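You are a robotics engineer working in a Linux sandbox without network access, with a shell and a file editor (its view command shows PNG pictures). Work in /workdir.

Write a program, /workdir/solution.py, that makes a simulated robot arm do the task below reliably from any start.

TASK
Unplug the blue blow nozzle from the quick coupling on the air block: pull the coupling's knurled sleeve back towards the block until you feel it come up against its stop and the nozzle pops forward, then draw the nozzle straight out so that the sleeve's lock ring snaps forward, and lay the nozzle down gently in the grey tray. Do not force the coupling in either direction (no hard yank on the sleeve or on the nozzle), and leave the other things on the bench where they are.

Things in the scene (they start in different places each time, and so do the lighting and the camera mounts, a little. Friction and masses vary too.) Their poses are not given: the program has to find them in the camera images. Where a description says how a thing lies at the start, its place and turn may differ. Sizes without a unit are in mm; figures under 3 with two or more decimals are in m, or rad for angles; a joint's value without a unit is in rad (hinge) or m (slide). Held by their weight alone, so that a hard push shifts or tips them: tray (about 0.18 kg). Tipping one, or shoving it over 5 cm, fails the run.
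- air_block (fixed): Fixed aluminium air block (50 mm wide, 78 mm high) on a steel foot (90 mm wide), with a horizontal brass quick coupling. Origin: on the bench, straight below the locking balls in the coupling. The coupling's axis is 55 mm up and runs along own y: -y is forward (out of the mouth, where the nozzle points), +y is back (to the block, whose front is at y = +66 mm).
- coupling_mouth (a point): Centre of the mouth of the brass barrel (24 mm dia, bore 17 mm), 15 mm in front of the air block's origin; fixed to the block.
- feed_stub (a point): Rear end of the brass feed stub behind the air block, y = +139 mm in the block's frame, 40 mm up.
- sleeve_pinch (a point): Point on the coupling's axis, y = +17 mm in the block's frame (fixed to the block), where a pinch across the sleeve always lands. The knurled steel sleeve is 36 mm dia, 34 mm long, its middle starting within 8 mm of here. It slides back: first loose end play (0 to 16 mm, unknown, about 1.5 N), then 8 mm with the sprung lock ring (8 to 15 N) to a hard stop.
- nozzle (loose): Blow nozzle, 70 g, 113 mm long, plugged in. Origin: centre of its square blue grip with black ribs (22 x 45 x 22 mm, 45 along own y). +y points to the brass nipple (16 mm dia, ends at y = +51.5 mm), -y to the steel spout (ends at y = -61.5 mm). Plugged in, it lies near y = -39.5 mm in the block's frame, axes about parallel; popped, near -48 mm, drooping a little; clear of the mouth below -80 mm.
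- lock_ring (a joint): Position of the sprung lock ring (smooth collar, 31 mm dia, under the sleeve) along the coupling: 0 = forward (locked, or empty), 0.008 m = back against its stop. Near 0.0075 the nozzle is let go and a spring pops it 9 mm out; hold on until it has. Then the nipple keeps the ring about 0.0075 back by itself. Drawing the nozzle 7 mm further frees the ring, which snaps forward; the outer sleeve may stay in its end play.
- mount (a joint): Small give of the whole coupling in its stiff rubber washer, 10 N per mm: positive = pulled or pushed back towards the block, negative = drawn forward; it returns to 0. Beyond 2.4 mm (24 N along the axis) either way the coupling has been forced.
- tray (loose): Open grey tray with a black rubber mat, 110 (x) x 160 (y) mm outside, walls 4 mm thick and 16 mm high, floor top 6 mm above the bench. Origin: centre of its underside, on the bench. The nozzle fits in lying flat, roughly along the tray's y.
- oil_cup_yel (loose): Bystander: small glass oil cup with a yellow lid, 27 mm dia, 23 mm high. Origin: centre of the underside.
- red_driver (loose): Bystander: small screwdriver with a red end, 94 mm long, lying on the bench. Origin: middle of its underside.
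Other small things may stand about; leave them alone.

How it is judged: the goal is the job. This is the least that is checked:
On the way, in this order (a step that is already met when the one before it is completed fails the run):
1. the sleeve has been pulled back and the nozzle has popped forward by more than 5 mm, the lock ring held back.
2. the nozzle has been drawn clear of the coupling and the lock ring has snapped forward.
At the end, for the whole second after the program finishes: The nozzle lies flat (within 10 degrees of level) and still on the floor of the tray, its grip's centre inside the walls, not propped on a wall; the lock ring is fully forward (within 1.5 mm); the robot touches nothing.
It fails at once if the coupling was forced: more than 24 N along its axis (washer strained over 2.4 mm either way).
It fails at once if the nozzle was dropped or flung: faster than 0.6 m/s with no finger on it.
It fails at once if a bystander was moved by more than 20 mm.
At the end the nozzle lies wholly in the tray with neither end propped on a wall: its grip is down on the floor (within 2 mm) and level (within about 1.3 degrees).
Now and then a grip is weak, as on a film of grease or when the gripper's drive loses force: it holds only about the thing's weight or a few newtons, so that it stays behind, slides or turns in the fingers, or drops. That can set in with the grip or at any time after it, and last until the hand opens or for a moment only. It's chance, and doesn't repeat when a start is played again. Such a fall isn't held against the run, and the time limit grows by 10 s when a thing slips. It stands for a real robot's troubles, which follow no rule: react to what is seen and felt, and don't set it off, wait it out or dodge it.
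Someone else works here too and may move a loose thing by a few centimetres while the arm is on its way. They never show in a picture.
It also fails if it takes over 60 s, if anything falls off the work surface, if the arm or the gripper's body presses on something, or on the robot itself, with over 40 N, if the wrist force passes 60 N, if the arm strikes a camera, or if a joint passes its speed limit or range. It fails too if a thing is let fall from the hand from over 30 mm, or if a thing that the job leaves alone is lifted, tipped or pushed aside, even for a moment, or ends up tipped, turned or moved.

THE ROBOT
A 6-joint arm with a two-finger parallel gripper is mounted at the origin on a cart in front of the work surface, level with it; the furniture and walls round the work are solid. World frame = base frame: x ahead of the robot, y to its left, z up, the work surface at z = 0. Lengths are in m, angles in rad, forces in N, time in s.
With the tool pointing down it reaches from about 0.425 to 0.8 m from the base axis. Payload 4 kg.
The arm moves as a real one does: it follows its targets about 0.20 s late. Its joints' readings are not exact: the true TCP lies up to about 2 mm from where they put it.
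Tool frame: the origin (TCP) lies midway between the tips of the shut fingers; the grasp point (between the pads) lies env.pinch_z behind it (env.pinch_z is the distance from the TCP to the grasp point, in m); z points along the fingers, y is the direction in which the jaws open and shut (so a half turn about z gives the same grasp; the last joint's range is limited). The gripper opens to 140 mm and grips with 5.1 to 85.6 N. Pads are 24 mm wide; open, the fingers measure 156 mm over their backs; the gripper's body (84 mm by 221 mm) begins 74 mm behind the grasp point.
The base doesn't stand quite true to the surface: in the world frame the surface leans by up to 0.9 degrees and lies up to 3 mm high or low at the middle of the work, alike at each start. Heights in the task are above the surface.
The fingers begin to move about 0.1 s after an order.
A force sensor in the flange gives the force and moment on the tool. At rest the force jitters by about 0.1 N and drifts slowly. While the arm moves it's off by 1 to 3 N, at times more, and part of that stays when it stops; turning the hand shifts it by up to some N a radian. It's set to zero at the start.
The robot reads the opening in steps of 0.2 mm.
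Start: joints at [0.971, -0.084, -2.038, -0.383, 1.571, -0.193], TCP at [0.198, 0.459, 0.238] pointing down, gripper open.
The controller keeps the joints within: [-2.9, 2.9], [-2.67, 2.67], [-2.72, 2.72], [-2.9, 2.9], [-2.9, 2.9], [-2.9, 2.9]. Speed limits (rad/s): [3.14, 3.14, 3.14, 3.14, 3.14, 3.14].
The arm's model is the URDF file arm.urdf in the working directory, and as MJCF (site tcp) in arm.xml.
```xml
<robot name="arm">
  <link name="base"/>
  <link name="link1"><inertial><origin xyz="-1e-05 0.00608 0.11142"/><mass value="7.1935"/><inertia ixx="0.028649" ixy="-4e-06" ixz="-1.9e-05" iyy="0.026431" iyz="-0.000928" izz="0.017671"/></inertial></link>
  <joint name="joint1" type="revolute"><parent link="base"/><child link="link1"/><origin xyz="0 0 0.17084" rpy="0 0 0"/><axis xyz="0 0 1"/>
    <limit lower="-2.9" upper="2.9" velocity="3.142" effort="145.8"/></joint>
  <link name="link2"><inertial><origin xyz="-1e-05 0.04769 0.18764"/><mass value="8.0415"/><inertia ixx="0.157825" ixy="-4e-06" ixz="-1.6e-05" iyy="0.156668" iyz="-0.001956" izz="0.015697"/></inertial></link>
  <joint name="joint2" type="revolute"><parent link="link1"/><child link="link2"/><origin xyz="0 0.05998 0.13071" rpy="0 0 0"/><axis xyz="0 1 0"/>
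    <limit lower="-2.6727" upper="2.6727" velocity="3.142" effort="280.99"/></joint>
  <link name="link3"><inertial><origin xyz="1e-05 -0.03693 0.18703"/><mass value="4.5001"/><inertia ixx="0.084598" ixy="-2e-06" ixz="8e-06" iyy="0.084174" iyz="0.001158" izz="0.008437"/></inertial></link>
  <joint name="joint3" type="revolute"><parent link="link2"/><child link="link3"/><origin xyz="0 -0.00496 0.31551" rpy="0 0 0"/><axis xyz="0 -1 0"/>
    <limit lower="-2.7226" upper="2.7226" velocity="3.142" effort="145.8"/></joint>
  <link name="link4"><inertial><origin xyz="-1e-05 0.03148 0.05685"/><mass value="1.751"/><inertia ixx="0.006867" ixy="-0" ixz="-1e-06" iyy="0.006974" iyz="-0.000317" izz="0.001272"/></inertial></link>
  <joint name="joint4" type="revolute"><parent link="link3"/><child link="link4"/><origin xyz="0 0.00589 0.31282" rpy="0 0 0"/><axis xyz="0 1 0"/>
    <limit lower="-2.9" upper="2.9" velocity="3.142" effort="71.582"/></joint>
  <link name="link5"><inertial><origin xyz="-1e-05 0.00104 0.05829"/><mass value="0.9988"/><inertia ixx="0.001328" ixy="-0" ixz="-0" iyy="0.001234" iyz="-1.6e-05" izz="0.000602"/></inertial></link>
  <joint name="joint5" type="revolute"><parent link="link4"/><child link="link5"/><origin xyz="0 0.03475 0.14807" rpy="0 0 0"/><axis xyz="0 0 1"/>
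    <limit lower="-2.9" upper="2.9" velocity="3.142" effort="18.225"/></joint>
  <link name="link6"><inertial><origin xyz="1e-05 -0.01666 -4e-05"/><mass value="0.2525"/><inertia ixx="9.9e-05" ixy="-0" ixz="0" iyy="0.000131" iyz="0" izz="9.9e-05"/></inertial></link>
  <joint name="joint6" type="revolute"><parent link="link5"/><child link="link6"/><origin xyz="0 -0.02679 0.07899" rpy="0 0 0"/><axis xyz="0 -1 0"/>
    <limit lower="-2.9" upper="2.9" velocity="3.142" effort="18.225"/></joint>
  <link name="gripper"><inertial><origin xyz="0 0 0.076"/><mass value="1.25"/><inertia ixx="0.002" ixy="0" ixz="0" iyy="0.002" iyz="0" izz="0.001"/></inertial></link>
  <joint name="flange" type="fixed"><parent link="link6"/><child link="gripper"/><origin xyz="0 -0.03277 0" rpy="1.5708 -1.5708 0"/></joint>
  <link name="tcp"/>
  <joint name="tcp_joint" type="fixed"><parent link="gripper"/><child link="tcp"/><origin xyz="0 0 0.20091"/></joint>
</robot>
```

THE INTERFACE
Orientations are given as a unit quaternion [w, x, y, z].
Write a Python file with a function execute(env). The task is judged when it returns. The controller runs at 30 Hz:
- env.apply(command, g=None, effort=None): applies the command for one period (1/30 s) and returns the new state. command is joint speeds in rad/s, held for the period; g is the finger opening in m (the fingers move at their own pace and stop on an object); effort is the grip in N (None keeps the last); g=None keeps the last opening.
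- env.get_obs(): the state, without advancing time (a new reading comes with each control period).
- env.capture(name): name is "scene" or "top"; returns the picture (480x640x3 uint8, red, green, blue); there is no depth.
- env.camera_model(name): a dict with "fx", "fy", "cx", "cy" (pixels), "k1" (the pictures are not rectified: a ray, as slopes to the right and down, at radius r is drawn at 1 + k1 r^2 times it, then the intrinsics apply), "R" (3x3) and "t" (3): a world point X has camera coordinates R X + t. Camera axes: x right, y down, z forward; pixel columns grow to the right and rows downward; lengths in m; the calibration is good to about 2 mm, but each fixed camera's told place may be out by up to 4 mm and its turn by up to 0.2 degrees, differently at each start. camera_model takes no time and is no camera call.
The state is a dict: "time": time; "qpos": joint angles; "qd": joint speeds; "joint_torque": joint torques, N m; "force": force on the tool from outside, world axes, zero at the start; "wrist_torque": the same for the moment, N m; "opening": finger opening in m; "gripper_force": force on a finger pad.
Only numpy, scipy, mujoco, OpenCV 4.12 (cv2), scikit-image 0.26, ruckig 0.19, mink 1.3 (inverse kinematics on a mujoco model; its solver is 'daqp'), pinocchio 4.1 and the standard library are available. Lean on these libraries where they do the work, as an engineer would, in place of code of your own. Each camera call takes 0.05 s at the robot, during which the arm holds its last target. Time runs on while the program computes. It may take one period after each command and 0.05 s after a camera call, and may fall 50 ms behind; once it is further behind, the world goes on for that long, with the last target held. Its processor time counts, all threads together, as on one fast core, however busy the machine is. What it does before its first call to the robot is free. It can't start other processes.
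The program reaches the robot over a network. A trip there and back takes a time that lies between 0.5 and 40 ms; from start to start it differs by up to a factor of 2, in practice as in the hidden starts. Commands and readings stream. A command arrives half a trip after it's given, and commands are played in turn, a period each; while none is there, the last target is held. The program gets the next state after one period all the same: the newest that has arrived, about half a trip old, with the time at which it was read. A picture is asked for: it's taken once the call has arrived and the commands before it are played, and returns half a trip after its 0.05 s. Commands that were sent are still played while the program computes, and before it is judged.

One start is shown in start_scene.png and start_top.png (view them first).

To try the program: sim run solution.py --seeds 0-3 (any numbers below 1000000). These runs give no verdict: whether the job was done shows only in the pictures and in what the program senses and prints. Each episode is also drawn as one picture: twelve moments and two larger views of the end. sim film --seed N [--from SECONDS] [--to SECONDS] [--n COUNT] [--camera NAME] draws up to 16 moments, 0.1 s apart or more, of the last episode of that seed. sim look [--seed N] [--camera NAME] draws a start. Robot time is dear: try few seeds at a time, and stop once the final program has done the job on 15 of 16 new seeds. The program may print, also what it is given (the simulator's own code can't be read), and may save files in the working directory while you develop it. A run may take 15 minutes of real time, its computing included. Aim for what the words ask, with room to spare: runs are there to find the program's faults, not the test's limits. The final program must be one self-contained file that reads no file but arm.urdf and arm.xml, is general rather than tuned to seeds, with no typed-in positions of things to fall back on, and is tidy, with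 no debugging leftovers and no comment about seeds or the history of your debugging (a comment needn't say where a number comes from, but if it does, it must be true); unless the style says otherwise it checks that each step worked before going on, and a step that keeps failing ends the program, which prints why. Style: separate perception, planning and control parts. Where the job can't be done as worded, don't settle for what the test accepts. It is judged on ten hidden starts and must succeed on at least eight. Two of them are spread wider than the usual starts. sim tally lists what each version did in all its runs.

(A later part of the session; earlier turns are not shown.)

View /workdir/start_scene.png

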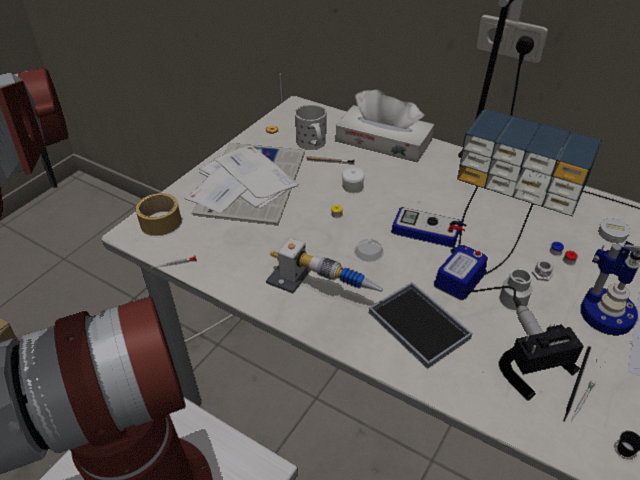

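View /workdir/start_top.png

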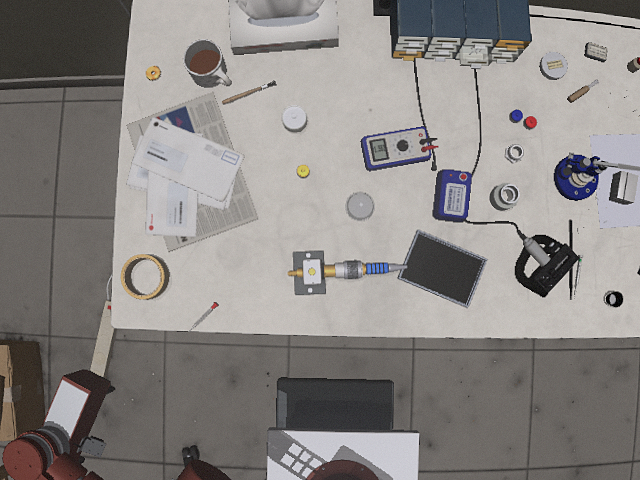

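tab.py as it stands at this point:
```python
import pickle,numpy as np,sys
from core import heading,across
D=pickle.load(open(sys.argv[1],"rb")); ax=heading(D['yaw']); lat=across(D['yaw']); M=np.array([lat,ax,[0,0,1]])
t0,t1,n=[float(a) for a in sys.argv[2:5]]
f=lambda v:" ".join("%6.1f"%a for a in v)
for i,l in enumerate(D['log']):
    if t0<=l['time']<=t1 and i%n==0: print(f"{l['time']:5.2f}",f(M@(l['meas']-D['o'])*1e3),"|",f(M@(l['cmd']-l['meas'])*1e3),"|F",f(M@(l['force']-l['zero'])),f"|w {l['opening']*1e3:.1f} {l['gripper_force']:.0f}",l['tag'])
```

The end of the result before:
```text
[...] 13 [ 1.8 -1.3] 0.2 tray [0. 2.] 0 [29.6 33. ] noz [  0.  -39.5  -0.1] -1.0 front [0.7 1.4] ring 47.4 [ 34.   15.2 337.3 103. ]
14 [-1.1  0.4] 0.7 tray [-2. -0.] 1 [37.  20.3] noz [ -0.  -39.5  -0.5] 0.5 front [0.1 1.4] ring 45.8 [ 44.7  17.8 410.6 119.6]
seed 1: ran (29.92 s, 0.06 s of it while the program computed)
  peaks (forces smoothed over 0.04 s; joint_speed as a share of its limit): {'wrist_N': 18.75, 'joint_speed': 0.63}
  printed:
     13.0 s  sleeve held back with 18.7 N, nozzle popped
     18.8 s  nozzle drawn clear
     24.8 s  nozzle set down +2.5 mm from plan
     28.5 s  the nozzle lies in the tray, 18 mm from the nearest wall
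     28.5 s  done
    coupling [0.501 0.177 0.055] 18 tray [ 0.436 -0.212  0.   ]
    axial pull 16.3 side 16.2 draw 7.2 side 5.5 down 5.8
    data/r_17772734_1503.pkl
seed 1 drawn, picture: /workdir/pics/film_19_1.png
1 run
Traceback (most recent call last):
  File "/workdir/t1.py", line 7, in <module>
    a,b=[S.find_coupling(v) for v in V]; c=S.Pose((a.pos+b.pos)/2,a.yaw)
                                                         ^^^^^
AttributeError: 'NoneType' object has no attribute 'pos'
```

```bash
cd /workdir; python tab.py data/r_17772734_1503.pkl 2.5 26 4 | cut -c1-135; python - <<'E'
import pickle,solution as S,numpy as np,cv2
D=pickle.load(open(f"data/s15.pkl","rb"));o=[]
v=S.View(S.Camera(D["scene_cam"]),D["scene"][1])
print([(v.camera.at_height(c,.055),cv2.contourArea(h)) for c,h in v.blobs(v.blue,.055,(1e-4,1))],[(v.camera.at_height(c,.082),cv2.contourArea(h)*v.camera.pixel_size(np.array([.6,.2,.08]))**2) for c,h in v.blobs(v.brass,.055,(0,1))])
E
```

View /workdir/pics/film_19_1.png

```text
 2.59    2.0   16.8    4.7 |   -2.8    0.2   -4.7 |F    3.3    3.2   -0.1 |w 59.9 0 approach/arrive/wait
 2.73    1.9   16.7    4.3 |   -2.7    0.3   -4.3 |F    3.1    2.8   -0.2 |w 59.9 0 approach/arrive/wait
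 2.86    1.8   16.7    3.9 |   -0.2    0.0   -0.2 |F    0.1    0.2   -0.4 |w 59.9 0 approach/arrive/move
 2.99    1.0   16.8    2.9 |   -1.4    0.2   -2.4 |F   -0.2   -0.3   -0.2 |w 59.9 0 approach/arrive/move
 3.12    0.6   16.8    2.0 |   -1.4    0.2   -2.0 |F    0.3   -0.3    0.2 |w 59.9 0 unlock/grip/wait
 3.26   -0.5   17.0    0.3 |   -0.3    0.0   -0.3 |F    0.7   -0.3   -0.1 |w 59.9 0 unlock/grip/wait
 3.39   -0.8   17.0   -0.2 |    0.0    0.0    0.2 |F   -0.4    0.2    0.2 |w 59.9 0 unlock/grip/set_gap
 3.52   -0.9   17.0   -0.3 |    0.1    0.0    0.3 |F   -0.2    0.1    0.4 |w 57.2 0 unlock/grip/set_gap
 3.66   -1.0   17.0   -0.4 |    0.2    0.0    0.4 |F   -0.2    0.1   -0.1 |w 52.0 0 unlock/grip/set_gap
 3.79   -1.0   17.0   -0.4 |    0.2    0.0    0.4 |F    0.0    0.5   -0.0 |w 46.6 0 unlock/grip/set_gap
 3.92   -1.0   17.0   -0.4 |    0.3    0.0    0.4 |F   -0.0    0.2    0.2 |w 41.3 0 unlock/grip/set_gap
 4.06   -0.9   17.0   -0.3 |    0.1   -0.0    0.3 |F    6.5    0.1   -5.1 |w 36.1 3 unlock/grip/wait
 4.19   -0.3   17.0   -0.1 |   -0.5   -0.0    0.1 |F    9.5   -0.1   -6.8 |w 34.8 6 unlock/grip/wait
 4.33   -0.3   17.0   -0.1 |   -0.4    0.0    0.1 |F    9.4   -0.1   -7.0 |w 34.8 6 unlock/grip/slide
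 4.46   -0.3   17.0   -0.1 |   -0.3   -0.0   -0.1 |F    9.5   -0.2   -6.9 |w 34.6 31 unlock/grip/slide
 4.59   -0.2   17.0   -0.1 |   -0.2    0.0   -0.1 |F    8.1    0.1   -5.3 |w 34.4 50 unlock/grip/slide
 4.72   -0.2   17.0   -0.2 |   -0.2    0.0   -0.2 |F    5.9    0.2   -2.5 |w 34.4 50 unlock/grip/slide
 4.86   -0.1   17.0   -0.2 |   -0.1    0.0   -0.1 |F    4.1    0.6   -0.2 |w 34.4 50 unlock/grip/slide
 4.99   -0.1   17.0   -0.3 |   -0.1    0.0   -0.1 |F    2.5    0.4    1.5 |w 34.4 50 unlock/grip/slide
 5.12   -0.0   17.0   -0.3 |   -0.1   -0.0   -0.0 |F    1.6    0.8    3.2 |w 34.4 50 unlock/grip/slide
 5.26   -0.0   17.0   -0.3 |   -0.1    0.0    0.0 |F    1.2    1.3    4.3 |w 34.4 50 unlock/grip/slide
 5.39   -0.0   17.0   -0.3 |   -0.1    0.0    0.1 |F    1.3    1.4    4.6 |w 34.4 50 unlock/grip/slide
 5.53   -0.0   17.0   -0.4 |   -0.0    0.0    0.2 |F    1.8    1.2    4.9 |w 34.4 50 unlock/grip/slide
 5.66   -0.0   16.9   -0.3 |   -0.0    1.1    0.3 |F    1.8    1.5    5.2 |w 34.4 50 unlock/pull_to_force/slide
 5.79   -0.0   17.1   -0.3 |    0.0    2.3    0.4 |F    3.1   -0.2    3.7 |w 34.4 50 unlock/pull_to_force/slide
 5.92   -0.0   17.4   -0.4 |    0.1    3.2    0.4 |F    4.3   -1.2    2.1 |w 34.4 50 unlock/pull_to_force/slide
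 6.06   -0.0   18.8   -0.3 |    0.2    3.2    0.4 |F    4.8   -1.8    2.0 |w 34.4 50 unlock/pull_to_force/slide
 6.19   -0.0   20.2   -0.3 |    0.2    3.1    0.4 |F    4.8   -1.3    1.1 |w 34.4 50 unlock/pull_to_force/slide
 6.33   -0.0   21.5   -0.3 |    0.3    3.1    0.4 |F    4.7   -1.3    0.6 |w 34.4 50 unlock/pull_to_force/slide
 6.46    0.0   22.8   -0.3 |    0.3    3.2    0.5 |F    4.0   -1.4    1.6 |w 34.4 50 unlock/pull_to_force/slide
 6.59    0.0   24.2   -0.3 |    0.4    3.2    0.5 |F    4.1   -1.7    2.0 |w 34.4 50 unlock/pull_to_force/slide
 6.72    0.1   24.9   -0.3 |    0.4    3.8    0.5 |F    4.6   -4.9    1.3 |w 34.4 50 unlock/pull_to_force/slide
 6.86    0.1   25.3   -0.3 |    0.5    4.7    0.6 |F    5.4   -6.1    0.0 |w 34.4 50 unlock/pull_to_force/slide
 6.99    0.1   25.6   -0.4 |    0.6    5.4    0.6 |F    5.6   -8.2   -0.6 |w 34.4 50 unlock/pull_to_force/slide
 7.12    0.1   26.0   -0.4 |    0.6    6.0    0.7 |F    4.8   -9.2    0.1 |w 34.4 50 unlock/pull_to_force/slide
 7.26    0.2   26.7   -0.4 |    0.7    6.1    0.7 |F    3.9   -9.9    0.2 |w 34.4 50 unlock/pull_to_force/slide
 7.39    0.2   27.4   -0.5 |    0.7    6.1    0.7 |F    3.1  -10.0    1.1 |w 34.4 50 unlock/pull_to_force/slide
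 7.53    0.2   28.5   -0.5 |    0.7    6.0    0.7 |F    2.4   -8.9    1.5 |w 34.4 50 unlock/pull_to_force/slide
 7.66    0.2   29.2   -0.5 |    0.7    6.1    0.8 |F    2.2   -9.7    1.9 |w 34.4 50 unlock/pull_to_force/slide
 7.79    0.3   29.9   -0.5 |    0.7    6.2    0.8 |F    2.6  -10.1    2.0 |w 34.4 50 unlock/pull_to_force/slide
 7.92    0.3   30.6   -0.5 |    0.8    6.3    0.8 |F    2.3  -10.2    1.9 |w 34.4 50 unlock/pull_to_force/slide
 8.06    0.3   31.6   -0.5 |    0.8    6.1    0.9 |F    2.2   -9.2    2.3 |w 34.4 50 unlock/pull_to_force/slide
 8.19    0.3   32.1   -0.5 |    0.9    6.4    0.9 |F    2.7  -10.2    1.7 |w 34.4 50 unlock/pull_to_force/slide
 8.32    0.3   32.4   -0.5 |    0.9    6.8    0.9 |F    2.7  -11.3    1.4 |w 34.4 50 unlock/pull_to_force/slide
 8.46    0.3   32.8   -0.5 |    0.9    7.1    1.0 |F    2.5  -12.1    1.0 |w 34.4 50 unlock/pull_to_force/slide
 8.59    0.3   33.1   -0.5 |    0.9    7.3    1.0 |F    2.6  -12.7    0.9 |w 34.4 50 unlock/pull_to_force/slide
 8.72    0.3   33.4   -0.5 |    1.0    7.6    1.0 |F    2.6  -13.1    0.7 |w 34.4 50 unlock/pull_to_force/slide
 8.86    0.3   33.8   -0.5 |    1.0    7.7    1.1 |F    2.0  -13.6    1.0 |w 34.4 50 unlock/pull_to_force/slide
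 8.99    0.4   34.1   -0.5 |    1.0    7.8    1.1 |F    2.1  -13.5    0.8 |w 34.4 50 unlock/pull_to_force/slide
 9.12    0.4   34.4   -0.6 |    1.0    7.9    1.1 |F    1.7  -14.0    1.0 |w 34.4 50 unlock/pull_to_force/slide
 9.26    0.4   34.8   -0.6 |    1.1    8.0    1.1 |F    2.0  -14.3    1.2 |w 34.4 50 unlock/pull_to_force/slide
 9.39    0.4   34.9   -0.6 |    1.1    8.3    1.1 |F    2.0  -14.9    0.6 |w 34.4 50 unlock/pull_to_force/slide
 9.53    0.4   35.0   -0.6 |    1.1    8.5    1.2 |F    2.0  -15.7    0.5 |w 34.4 50 unlock/pull_to_force/slide
 9.66    0.4   35.1   -0.6 |    1.1    8.7    1.2 |F    1.7  -16.0    0.8 |w 34.4 50 unlock/pull_to_force/slide
 9.79    0.4   35.1   -0.6 |    1.1    8.8    1.2 |F    2.0  -16.4    0.7 |w 34.4 50 unlock/pull_to_force/slide
 9.93    0.4   35.2   -0.6 |    1.2    8.9    1.2 |F    1.6  -16.5    0.7 |w 34.4 50 unlock/pull_to_force/slide
10.06    0.4   35.3   -0.6 |    1.2    9.1    1.3 |F    1.6  -16.9    0.5 |w 34.4 50 unlock/pull_to_force/slide
10.19    0.4   35.3   -0.6 |    1.2    9.3    1.3 |F    1.8  -17.1    0.5 |w 34.4 50 unlock/pull_to_force/slide
10.32    0.4   35.4   -0.7 |    1.2    9.4    1.3 |F    1.7  -17.6    0.6 |w 34.4 50 unlock/pull_to_force/slide
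10.46    0.4   35.4   -0.7 |    1.3    9.6    1.3 |F    1.6  -17.7    0.5 |w 34.4 50 unlock/pull_to_force/slide
10.59    0.5   35.4   -0.7 |    1.3    9.7    1.3 |F    1.5  -18.1    0.4 |w 34.4 50 unlock/pull_to_force/slide
10.72    0.5   35.5   -0.7 |    1.3    9.9    1.3 |F    1.5  -18.6    0.2 |w 34.4 50 unlock/pull_to_force/slide
10.86    0.5   35.5   -0.7 |    1.3    9.8    1.4 |F    1.7  -18.6    0.5 |w 34.4 50 unlock/hold_until_popped/slide
11.09    0.5   35.6   -0.7 |    1.3    9.2    1.4 |F    1.4  -18.9    0.6 |w 34.4 50 unlock/ease_off/slide
11.22    0.5   35.6   -0.7 |    1.4    8.2    1.4 |F    1.3  -18.9    0.6 |w 34.4 50 unlock/ease_off/slide
11.36    0.5   35.5   -0.7 |    1.3    7.2    1.4 |F    0.6  -17.5    2.0 |w 34.4 50 unlock/ease_off/slide
11.49    0.5   35.2   -0.7 |    1.3    6.4    1.4 |F   -1.1  -16.0    3.6 |w 34.4 50 unlock/ease_off/slide
11.62    0.6   35.0   -0.7 |    1.3    5.5    1.5 |F   -3.2  -14.3    5.7 |w 34.4 50 unlock/ease_off/slide
11.76    0.6   34.8   -0.7 |    1.2    4.7    1.6 |F   -3.9  -12.8    7.7 |w 34.4 50 unlock/ease_off/slide
11.89    0.6   34.1   -0.7 |    1.1    4.3    1.7 |F   -3.3  -12.4    6.9 |w 34.4 50 unlock/ease_off/slide
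12.03    0.5   33.5   -0.7 |    1.1    3.9    1.8 |F   -2.2  -11.9    5.4 |w 34.4 50 unlock/ease_off/slide
12.16    0.5   33.0   -0.6 |    1.1    3.3    1.8 |F   -1.2  -10.4    4.4 |w 34.4 50 unlock/ease_off/slide
12.29    0.5   32.5   -0.5 |    1.1    2.7    1.8 |F   -0.7   -9.1    4.1 |w 34.4 50 unlock/ease_off/slide
12.43    0.4   32.2   -0.5 |    1.2    2.0    1.8 |F   -0.6   -7.9    3.6 |w 34.4 50 unlock/ease_off/slide
12.56    0.4   31.8   -0.5 |    1.2    1.6    1.9 |F   -0.0   -6.5    3.3 |w 34.4 50 unlock/set_gap
12.69    0.4   31.5   -0.4 |    1.2    1.9    1.8 |F    0.2    2.3    1.1 |w 35.5 0 unlock/set_gap
12.82   -0.5   34.4   -1.3 |    2.1   -1.0    2.7 |F   -0.1   -0.8    0.2 |w 44.2 0 unlock/set_gap
12.96   -0.2   34.4   -0.6 |    1.8   -1.0    2.0 |F    0.1   -0.2    0.1 |w 52.7 0 unlock/wait
13.09    0.4   34.1    0.0 |    1.2   -3.2    1.4 |F    0.0    0.4   -0.1 |w 53.8 0 draw/move
13.22    0.7   32.8    0.5 |    0.5  -15.1    1.2 |F    0.1    0.8    0.0 |w 54.0 0 draw/move
13.36    1.6   24.8    1.4 |   -0.6  -23.8    0.6 |F    0.1    0.5    0.2 |w 54.0 0 draw/move
13.49    1.1   10.6    1.5 |   -0.5  -26.4    0.9 |F   -1.3    0.3    0.2 |w 54.0 0 draw/move
13.62    0.8   -5.5    1.8 |   -0.5  -27.0    0.9 |F    0.1   -0.0   -0.0 |w 54.0 0 draw/move
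13.76    0.6  -22.0    2.2 |   -0.5  -23.6    0.7 |F    0.2   -0.1    0.2 |w 54.0 0 draw/move
13.89    0.2  -37.0    2.5 |   -0.2  -11.0    0.5 |F   -0.7   -1.2   -0.3 |w 54.0 0 draw/move
14.03   -0.6  -44.7    2.1 |    0.6   -3.3    0.9 |F   -0.3   -0.4   -0.2 |w 54.0 0 draw/wait
14.16   -0.4  -46.8    2.4 |    0.4   -1.2    0.6 |F   -0.1    0.4    0.5 |w 54.0 0 draw/grip/wait
14.29   -0.4  -47.4    2.5 |    0.4   -0.6    0.5 |F    0.0    0.7    0.4 |w 54.0 0 draw/grip/wait
14.43   -0.3  -47.6    2.5 |    0.3   -0.4    0.5 |F   -0.1   -0.1   -0.5 |w 54.0 0 draw/grip/set_gap
14.56   -0.3  -47.8    2.5 |    0.3   -0.2    0.5 |F   -0.2    0.3   -0.4 |w 50.1 0 draw/grip/set_gap
14.69   -0.3  -47.9    2.5 |    0.3   -0.1    0.5 |F   -0.3   -0.0   -0.6 |w 45.0 0 draw/grip/set_gap
14.82   -0.3  -48.0    2.5 |    0.3   -0.0    0.5 |F   -0.3   -0.1   -0.2 |w 39.8 0 draw/grip/set_gap
14.96   -0.3  -48.0    2.5 |    0.3    0.0    0.5 |F   -0.1    0.2   -0.5 |w 34.8 0 draw/grip/set_gap
15.09   -0.3  -48.0    2.5 |    0.3    0.0    0.5 |F   -0.3    0.1   -0.2 |w 29.6 0 draw/grip/set_gap
15.22   -0.3  -48.0    2.5 |    0.3    0.0    0.5 |F   -0.2    0.2   -0.3 |w 24.4 0 draw/grip/set_gap
15.36   -0.1  -48.1    2.7 |    0.1    0.1    0.3 |F    0.7   -0.2   -0.9 |w 22.0 6 draw/grip/wait
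15.49   -0.2  -48.1    2.6 |    0.2    0.1    0.4 |F    0.6   -0.2   -0.9 |w 22.0 6 draw/grip/wait
15.62   -0.1  -48.1    2.6 |    0.1    0.1    0.3 |F    0.9   -0.4   -1.4 |w 22.0 13 draw/grip/slide
15.76   -0.1  -48.1    2.7 |    0.1    0.1    0.3 |F    1.2   -0.2   -1.6 |w 21.8 26 draw/grip/slide
15.94   -0.1  -48.1    2.7 |    0.1   -0.7    0.3 |F    1.0   -0.3   -1.6 |w 21.8 30 draw/draw_by/slide
16.07   -0.1  -48.2    2.6 |    0.2   -2.2    0.3 |F    0.9    0.7   -1.9 |w 21.8 30 draw/draw_by/slide
16.21   -0.1  -48.5    2.6 |    0.1   -3.5    0.3 |F    0.8    2.9   -1.8 |w 21.8 30 draw/draw_by/slide
16.34   -0.1  -49.5    2.6 |    0.2   -4.1    0.3 |F    1.2    3.5   -2.5 |w 21.8 30 draw/draw_by/slide
16.48   -0.1  -52.0    2.6 |    0.2   -3.2    0.2 |F    0.5   -1.5   -2.8 |w 21.8 30 draw/draw_by/slide
16.61   -0.4  -55.3    2.5 |    0.5   -1.5    0.2 |F    0.0    0.7   -1.3 |w 21.8 30 draw/draw_by/slide
16.74   -0.2  -56.6    2.5 |    0.4   -1.8    0.3 |F   -0.2    0.3   -0.8 |w 21.8 30 draw/draw_by/slide
16.88   -0.2  -57.8    2.4 |    0.3   -2.2    0.3 |F   -0.4    0.1   -1.2 |w 21.8 30 draw/draw_by/slide
17.01   -0.2  -59.1    2.3 |    0.3   -2.5    0.4 |F   -0.5   -0.2   -0.9 |w 21.8 30 draw/draw_by/slide
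17.14   -0.2  -60.6    2.3 |    0.3   -1.4    0.4 |F   -0.3    0.1   -1.0 |w 21.8 30 draw/draw_by/slide
17.27   -0.2  -61.6    2.3 |    0.2   -0.4    0.4 |F   -0.4    0.3   -0.5 |w 21.8 30 draw/draw_by/slide
17.46   -0.2  -61.9    2.3 |    0.3   -2.6    0.4 |F   -0.0    0.2   -0.7 |w 21.8 30 draw/draw_by/slide
17.59   -0.2  -63.1    2.2 |    0.2   -4.8    0.4 |F    0.0    0.4   -0.9 |w 21.8 30 draw/draw_by/slide
17.73   -0.2  -65.8    2.2 |    0.2   -5.3    0.4 |F    0.3    0.9   -0.9 |w 21.8 30 draw/draw_by/slide
17.86   -0.2  -69.1    2.2 |    0.3   -5.4    0.5 |F    0.6    0.1   -0.4 |w 21.8 30 draw/draw_by/slide
17.99   -0.2  -72.4    2.2 |    0.3   -5.5    0.4 |F   -0.5    0.0   -1.0 |w 21.8 30 draw/draw_by/slide
18.12   -0.2  -75.7    2.2 |    0.3   -5.5    0.4 |F   -0.2   -0.5   -0.6 |w 21.8 30 draw/draw_by/slide
18.26   -0.2  -79.0    2.1 |    0.3   -5.5    0.4 |F    0.3   -0.4   -0.8 |w 21.8 30 draw/draw_by/slide
18.39   -0.2  -82.3    2.2 |    0.2   -5.6    0.4 |F    0.2   -0.3   -0.9 |w 21.8 30 draw/draw_by/slide
18.52   -0.2  -85.6    2.1 |    0.3   -5.6    0.5 |F   -0.5    0.3   -0.4 |w 21.8 30 draw/draw_by/slide
18.66   -0.2  -88.9    2.1 |    0.2   -3.1    0.4 |F    0.0   -0.6   -0.8 |w 21.8 30 draw/draw_by/slide
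18.79   -0.2  -91.1    2.1 |    0.3   -0.9    0.4 |F   -0.2   -0.3   -1.2 |w 21.8 30 draw/draw_by/slide
18.98   -0.2  -91.7    2.1 |    0.3   -0.3    1.5 |F   -0.2   -0.6   -0.9 |w 21.8 30 lay_down/move
19.11   -0.6  -91.7    1.8 |    0.6   -0.3   11.7 |F   -0.6   -0.6   -2.1 |w 21.8 30 lay_down/move
19.24   -1.3  -91.6    6.4 |    1.4   -0.4   22.0 |F    0.3   -0.5   -1.6 |w 21.8 30 lay_down/move
19.38   -0.0  -92.0   19.5 |    0.1   -0.0   15.4 |F   -0.4   -0.9   -0.6 |w 21.8 30 lay_down/move
19.51    0.8  -92.2   30.4 |   -0.9   -0.0    4.6 |F    0.0   -0.2   -0.3 |w 21.8 30 lay_down/move
19.64   -0.1  -92.1   33.3 |   -4.7   -6.7    1.7 |F   -0.7    0.0   -1.1 |w 21.8 30 lay_down/move
19.77   -2.2  -95.3   34.4 |  -17.2  -23.8    0.6 |F    1.0   -0.5   -1.1 |w 21.8 30 lay_down/move
19.91  -12.0 -108.0   34.0 |  -27.4  -39.0    1.0 |F    0.7    0.8   -0.8 |w 21.8 30 lay_down/move
20.04  -27.7 -131.1   34.4 |  -32.0  -44.4    0.6 |F   -1.0    0.7   -1.0 |w 21.8 30 lay_down/move
20.18  -46.6 -158.0   34.6 |  -33.4  -45.8    0.4 |F   -0.6   -0.1    0.4 |w 21.8 30 lay_down/move
20.31  -66.5 -186.1   34.8 |  -33.9  -46.2    0.2 |F   -0.7   -1.1   -1.8 |w 21.8 30 lay_down/move
20.44  -86.7 -214.4   34.9 |  -34.1  -46.3    0.1 |F    0.6   -0.5   -2.0 |w 21.8 30 lay_down/move
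20.57 -107.0 -242.8   35.0 |  -34.1  -46.4   -0.0 |F   -2.0   -2.2   -1.1 |w 21.8 30 lay_down/move
20.71 -127.3 -271.1   35.0 |  -33.8  -46.0   -0.0 |F   -0.9   -1.8   -0.6 |w 21.8 30 lay_down/move
20.84 -147.5 -299.2   35.1 |  -28.3  -38.5   -0.1 |F   -1.8   -3.1   -0.7 |w 21.8 30 lay_down/move
20.98 -165.4 -323.6   35.6 |  -15.3  -20.8   -0.6 |F   -2.4   -3.2   -0.6 |w 21.8 30 lay_down/move
21.11 -176.1 -338.0   35.5 |   -4.8   -6.7   -0.5 |F   -2.4   -2.6   -1.0 |w 21.8 30 lay_down/wait
21.24 -179.7 -342.6   35.0 |   -1.2   -2.1    0.0 |F   -1.8   -2.4   -0.9 |w 21.8 30 lay_down/wait
21.38 -180.4 -343.7   34.7 |   -0.4   -1.0    0.3 |F   -2.1   -2.2   -0.9 |w 21.8 30 lay_down/wait
21.62 -180.8 -344.2   34.6 |   -0.3   -1.0    0.4 |F   -2.0   -1.7   -0.6 |w 21.8 30 lay_down/move
21.75 -181.0 -344.6   34.6 |   -0.1   -0.6   -3.6 |F    0.0   -0.3    0.4 |w 21.8 30 lay_down/touch_down/lower
21.88 -181.1 -345.1   32.8 |   -0.1   -0.2   -7.1 |F   -0.2   -0.4    0.3 |w 21.8 30 lay_down/touch_down/lower
22.02 -181.0 -345.4   28.7 |   -0.1    0.2   -8.3 |F   -0.3   -0.3   -0.3 |w 21.8 30 lay_down/touch_down/lower
22.15 -181.2 -345.2   23.2 |    0.1   -0.1   -8.2 |F    0.1   -0.3   -0.1 |w 21.8 30 lay_down/touch_down/lower
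22.28 -181.2 -345.2   18.0 |    0.1   -0.1   -8.3 |F    0.1   -0.7    0.6 |w 21.8 30 lay_down/touch_down/lower
22.42 -181.3 -345.1   12.7 |    0.1   -0.1   -8.4 |F   -0.3   -0.6   -0.2 |w 21.8 30 lay_down/touch_down/lower
22.55 -181.2 -345.2    7.4 |    0.1   -0.1   -8.4 |F   -0.1   -0.4   -0.1 |w 21.8 30 lay_down/touch_down/lower
22.68 -181.2 -345.1    2.1 |    0.1   -0.1   -8.4 |F    0.1   -0.8    0.4 |w 21.8 30 lay_down/touch_down/lower
22.82 -181.2 -345.1   -3.2 |    0.1   -0.1   -8.5 |F   -0.0   -0.8    0.2 |w 21.8 30 lay_down/touch_down/lower
22.95 -181.3 -345.1   -8.6 |    0.1   -0.1   -8.4 |F    0.4    0.0    0.9 |w 21.8 30 lay_down/touch_down/lower
23.08 -181.4 -344.9  -14.0 |    0.3   -0.3   -8.3 |F    0.5    0.3   -0.2 |w 21.8 30 lay_down/touch_down/lower
23.22 -181.6 -344.6  -19.6 |    0.5   -0.6   -8.1 |F    0.8   -1.1   -0.1 |w 21.8 30 lay_down/touch_down/lower
23.35 -181.4 -344.9  -24.7 |    0.3   -0.3   -4.3 |F   -0.6   -0.6    0.1 |w 21.8 30 lay_down/touch_down/lower
23.48 -181.6 -344.6  -28.4 |    0.4   -0.6   -0.6 |F   -0.0   -0.3    0.0 |w 22.0 6 lay_down/touch_down/wait
23.62 -181.3 -345.1  -28.9 |    0.2   -0.2   -0.1 |F    0.1   -0.2    0.1 |w 22.0 6 lay_down/touch_down/wait
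23.75 -181.3 -345.1  -29.1 |    0.1   -0.1   -0.0 |F    0.1    0.0   -0.0 |w 22.0 6 lay_down/touch_down/lower
23.88 -181.2 -345.1  -29.2 |    0.1   -0.1   -0.4 |F    0.2   -0.0   -0.0 |w 22.0 6 lay_down/touch_down/lower
24.02 -181.3 -345.0  -29.7 |    0.2   -0.2   -0.5 |F    0.2    0.2   -0.3 |w 22.0 6 lay_down/touch_down/lower
24.15 -181.3 -345.0  -30.2 |    0.2   -0.2   -0.5 |F   -0.2   -0.1   -0.1 |w 22.0 6 lay_down/touch_down/lower
24.28 -181.3 -345.0  -30.8 |    0.2   -0.2   -0.5 |F   -0.2   -0.2    0.2 |w 22.0 6 lay_down/touch_down/lower
24.42 -181.3 -345.0  -31.3 |    0.2   -0.2   -0.5 |F   -0.1    0.1   -0.0 |w 22.0 6 lay_down/touch_down/lower
24.55 -181.3 -345.0  -31.9 |    0.2   -0.2   -0.5 |F    0.1   -0.2   -0.3 |w 22.0 6 lay_down/touch_down/lower
24.68 -181.3 -345.0  -32.3 |    0.2   -0.2   -0.5 |F   -0.3    0.7    1.9 |w 22.0 6 lay_down/touch_down/lower
24.82 -181.1 -345.3  -32.5 |   -0.2    0.3    0.1 |F   -0.7    1.1    3.7 |w 22.0 6 lay_down/set_gap
24.95 -181.1 -345.3  -32.5 |   -0.2    0.3    0.1 |F    0.3   -0.1    0.5 |w 22.6 0 lay_down/set_gap
25.08 -181.1 -345.3  -32.6 |   -0.2    0.2    0.2 |F    0.5   -0.3    1.0 |w 26.1 0 lay_down/set_gap
25.22 -181.3 -345.1  -32.8 |   -0.0   -0.0    0.3 |F    0.3   -0.1    0.7 |w 30.0 0 lay_down/set_gap
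25.35 -181.4 -344.9  -32.9 |    0.1   -0.2    0.5 |F    0.1   -0.4    0.7 |w 34.0 0 lay_down/wait
25.48 -181.5 -344.9  -32.9 |    0.2   -0.2    0.5 |F    0.0   -0.3    0.6 |w 35.9 0 lay_down/wait
25.62 -181.5 -344.8  -32.9 |    0.2   -0.2    0.8 |F    0.2   -0.0    0.5 |w 36.1 0 withdraw/move
25.75 -181.6 -344.7  -33.0 |    0.3   -0.4    8.5 |F    0.4   -0.3    0.0 |w 36.1 0 withdraw/move
25.88 -182.2 -344.1  -29.8 |    0.9   -1.0   27.4 |F    0.0    0.1   -1.3 |w 36.1 0 withdraw/move
[(array([[0.57167851, 0.08751569, 0.055     ]]), 221.0), (array([[0.75247675, 0.32368332, 0.055     ]]), 138.0)] [(array([[0.55716865, 0.09928546, 0.082     ]]), np.float64(0.0001856921770963669)), (array([[0.64090543, 0.03232219, 0.082     ]]), np.float64(0.00031477088556579265)), (array([[0.58109489, 0.16796186, 0.082     ]]), np.float64(0.0003691198154476561)), (array([[0.42048106, 0.36509552, 0.082     ]]), np.float64(0.00659660136441118)), (array([[0.61266764, 0.2089349 , 0.082     ]]), np.float64(4.981985239170819e-05))]
```

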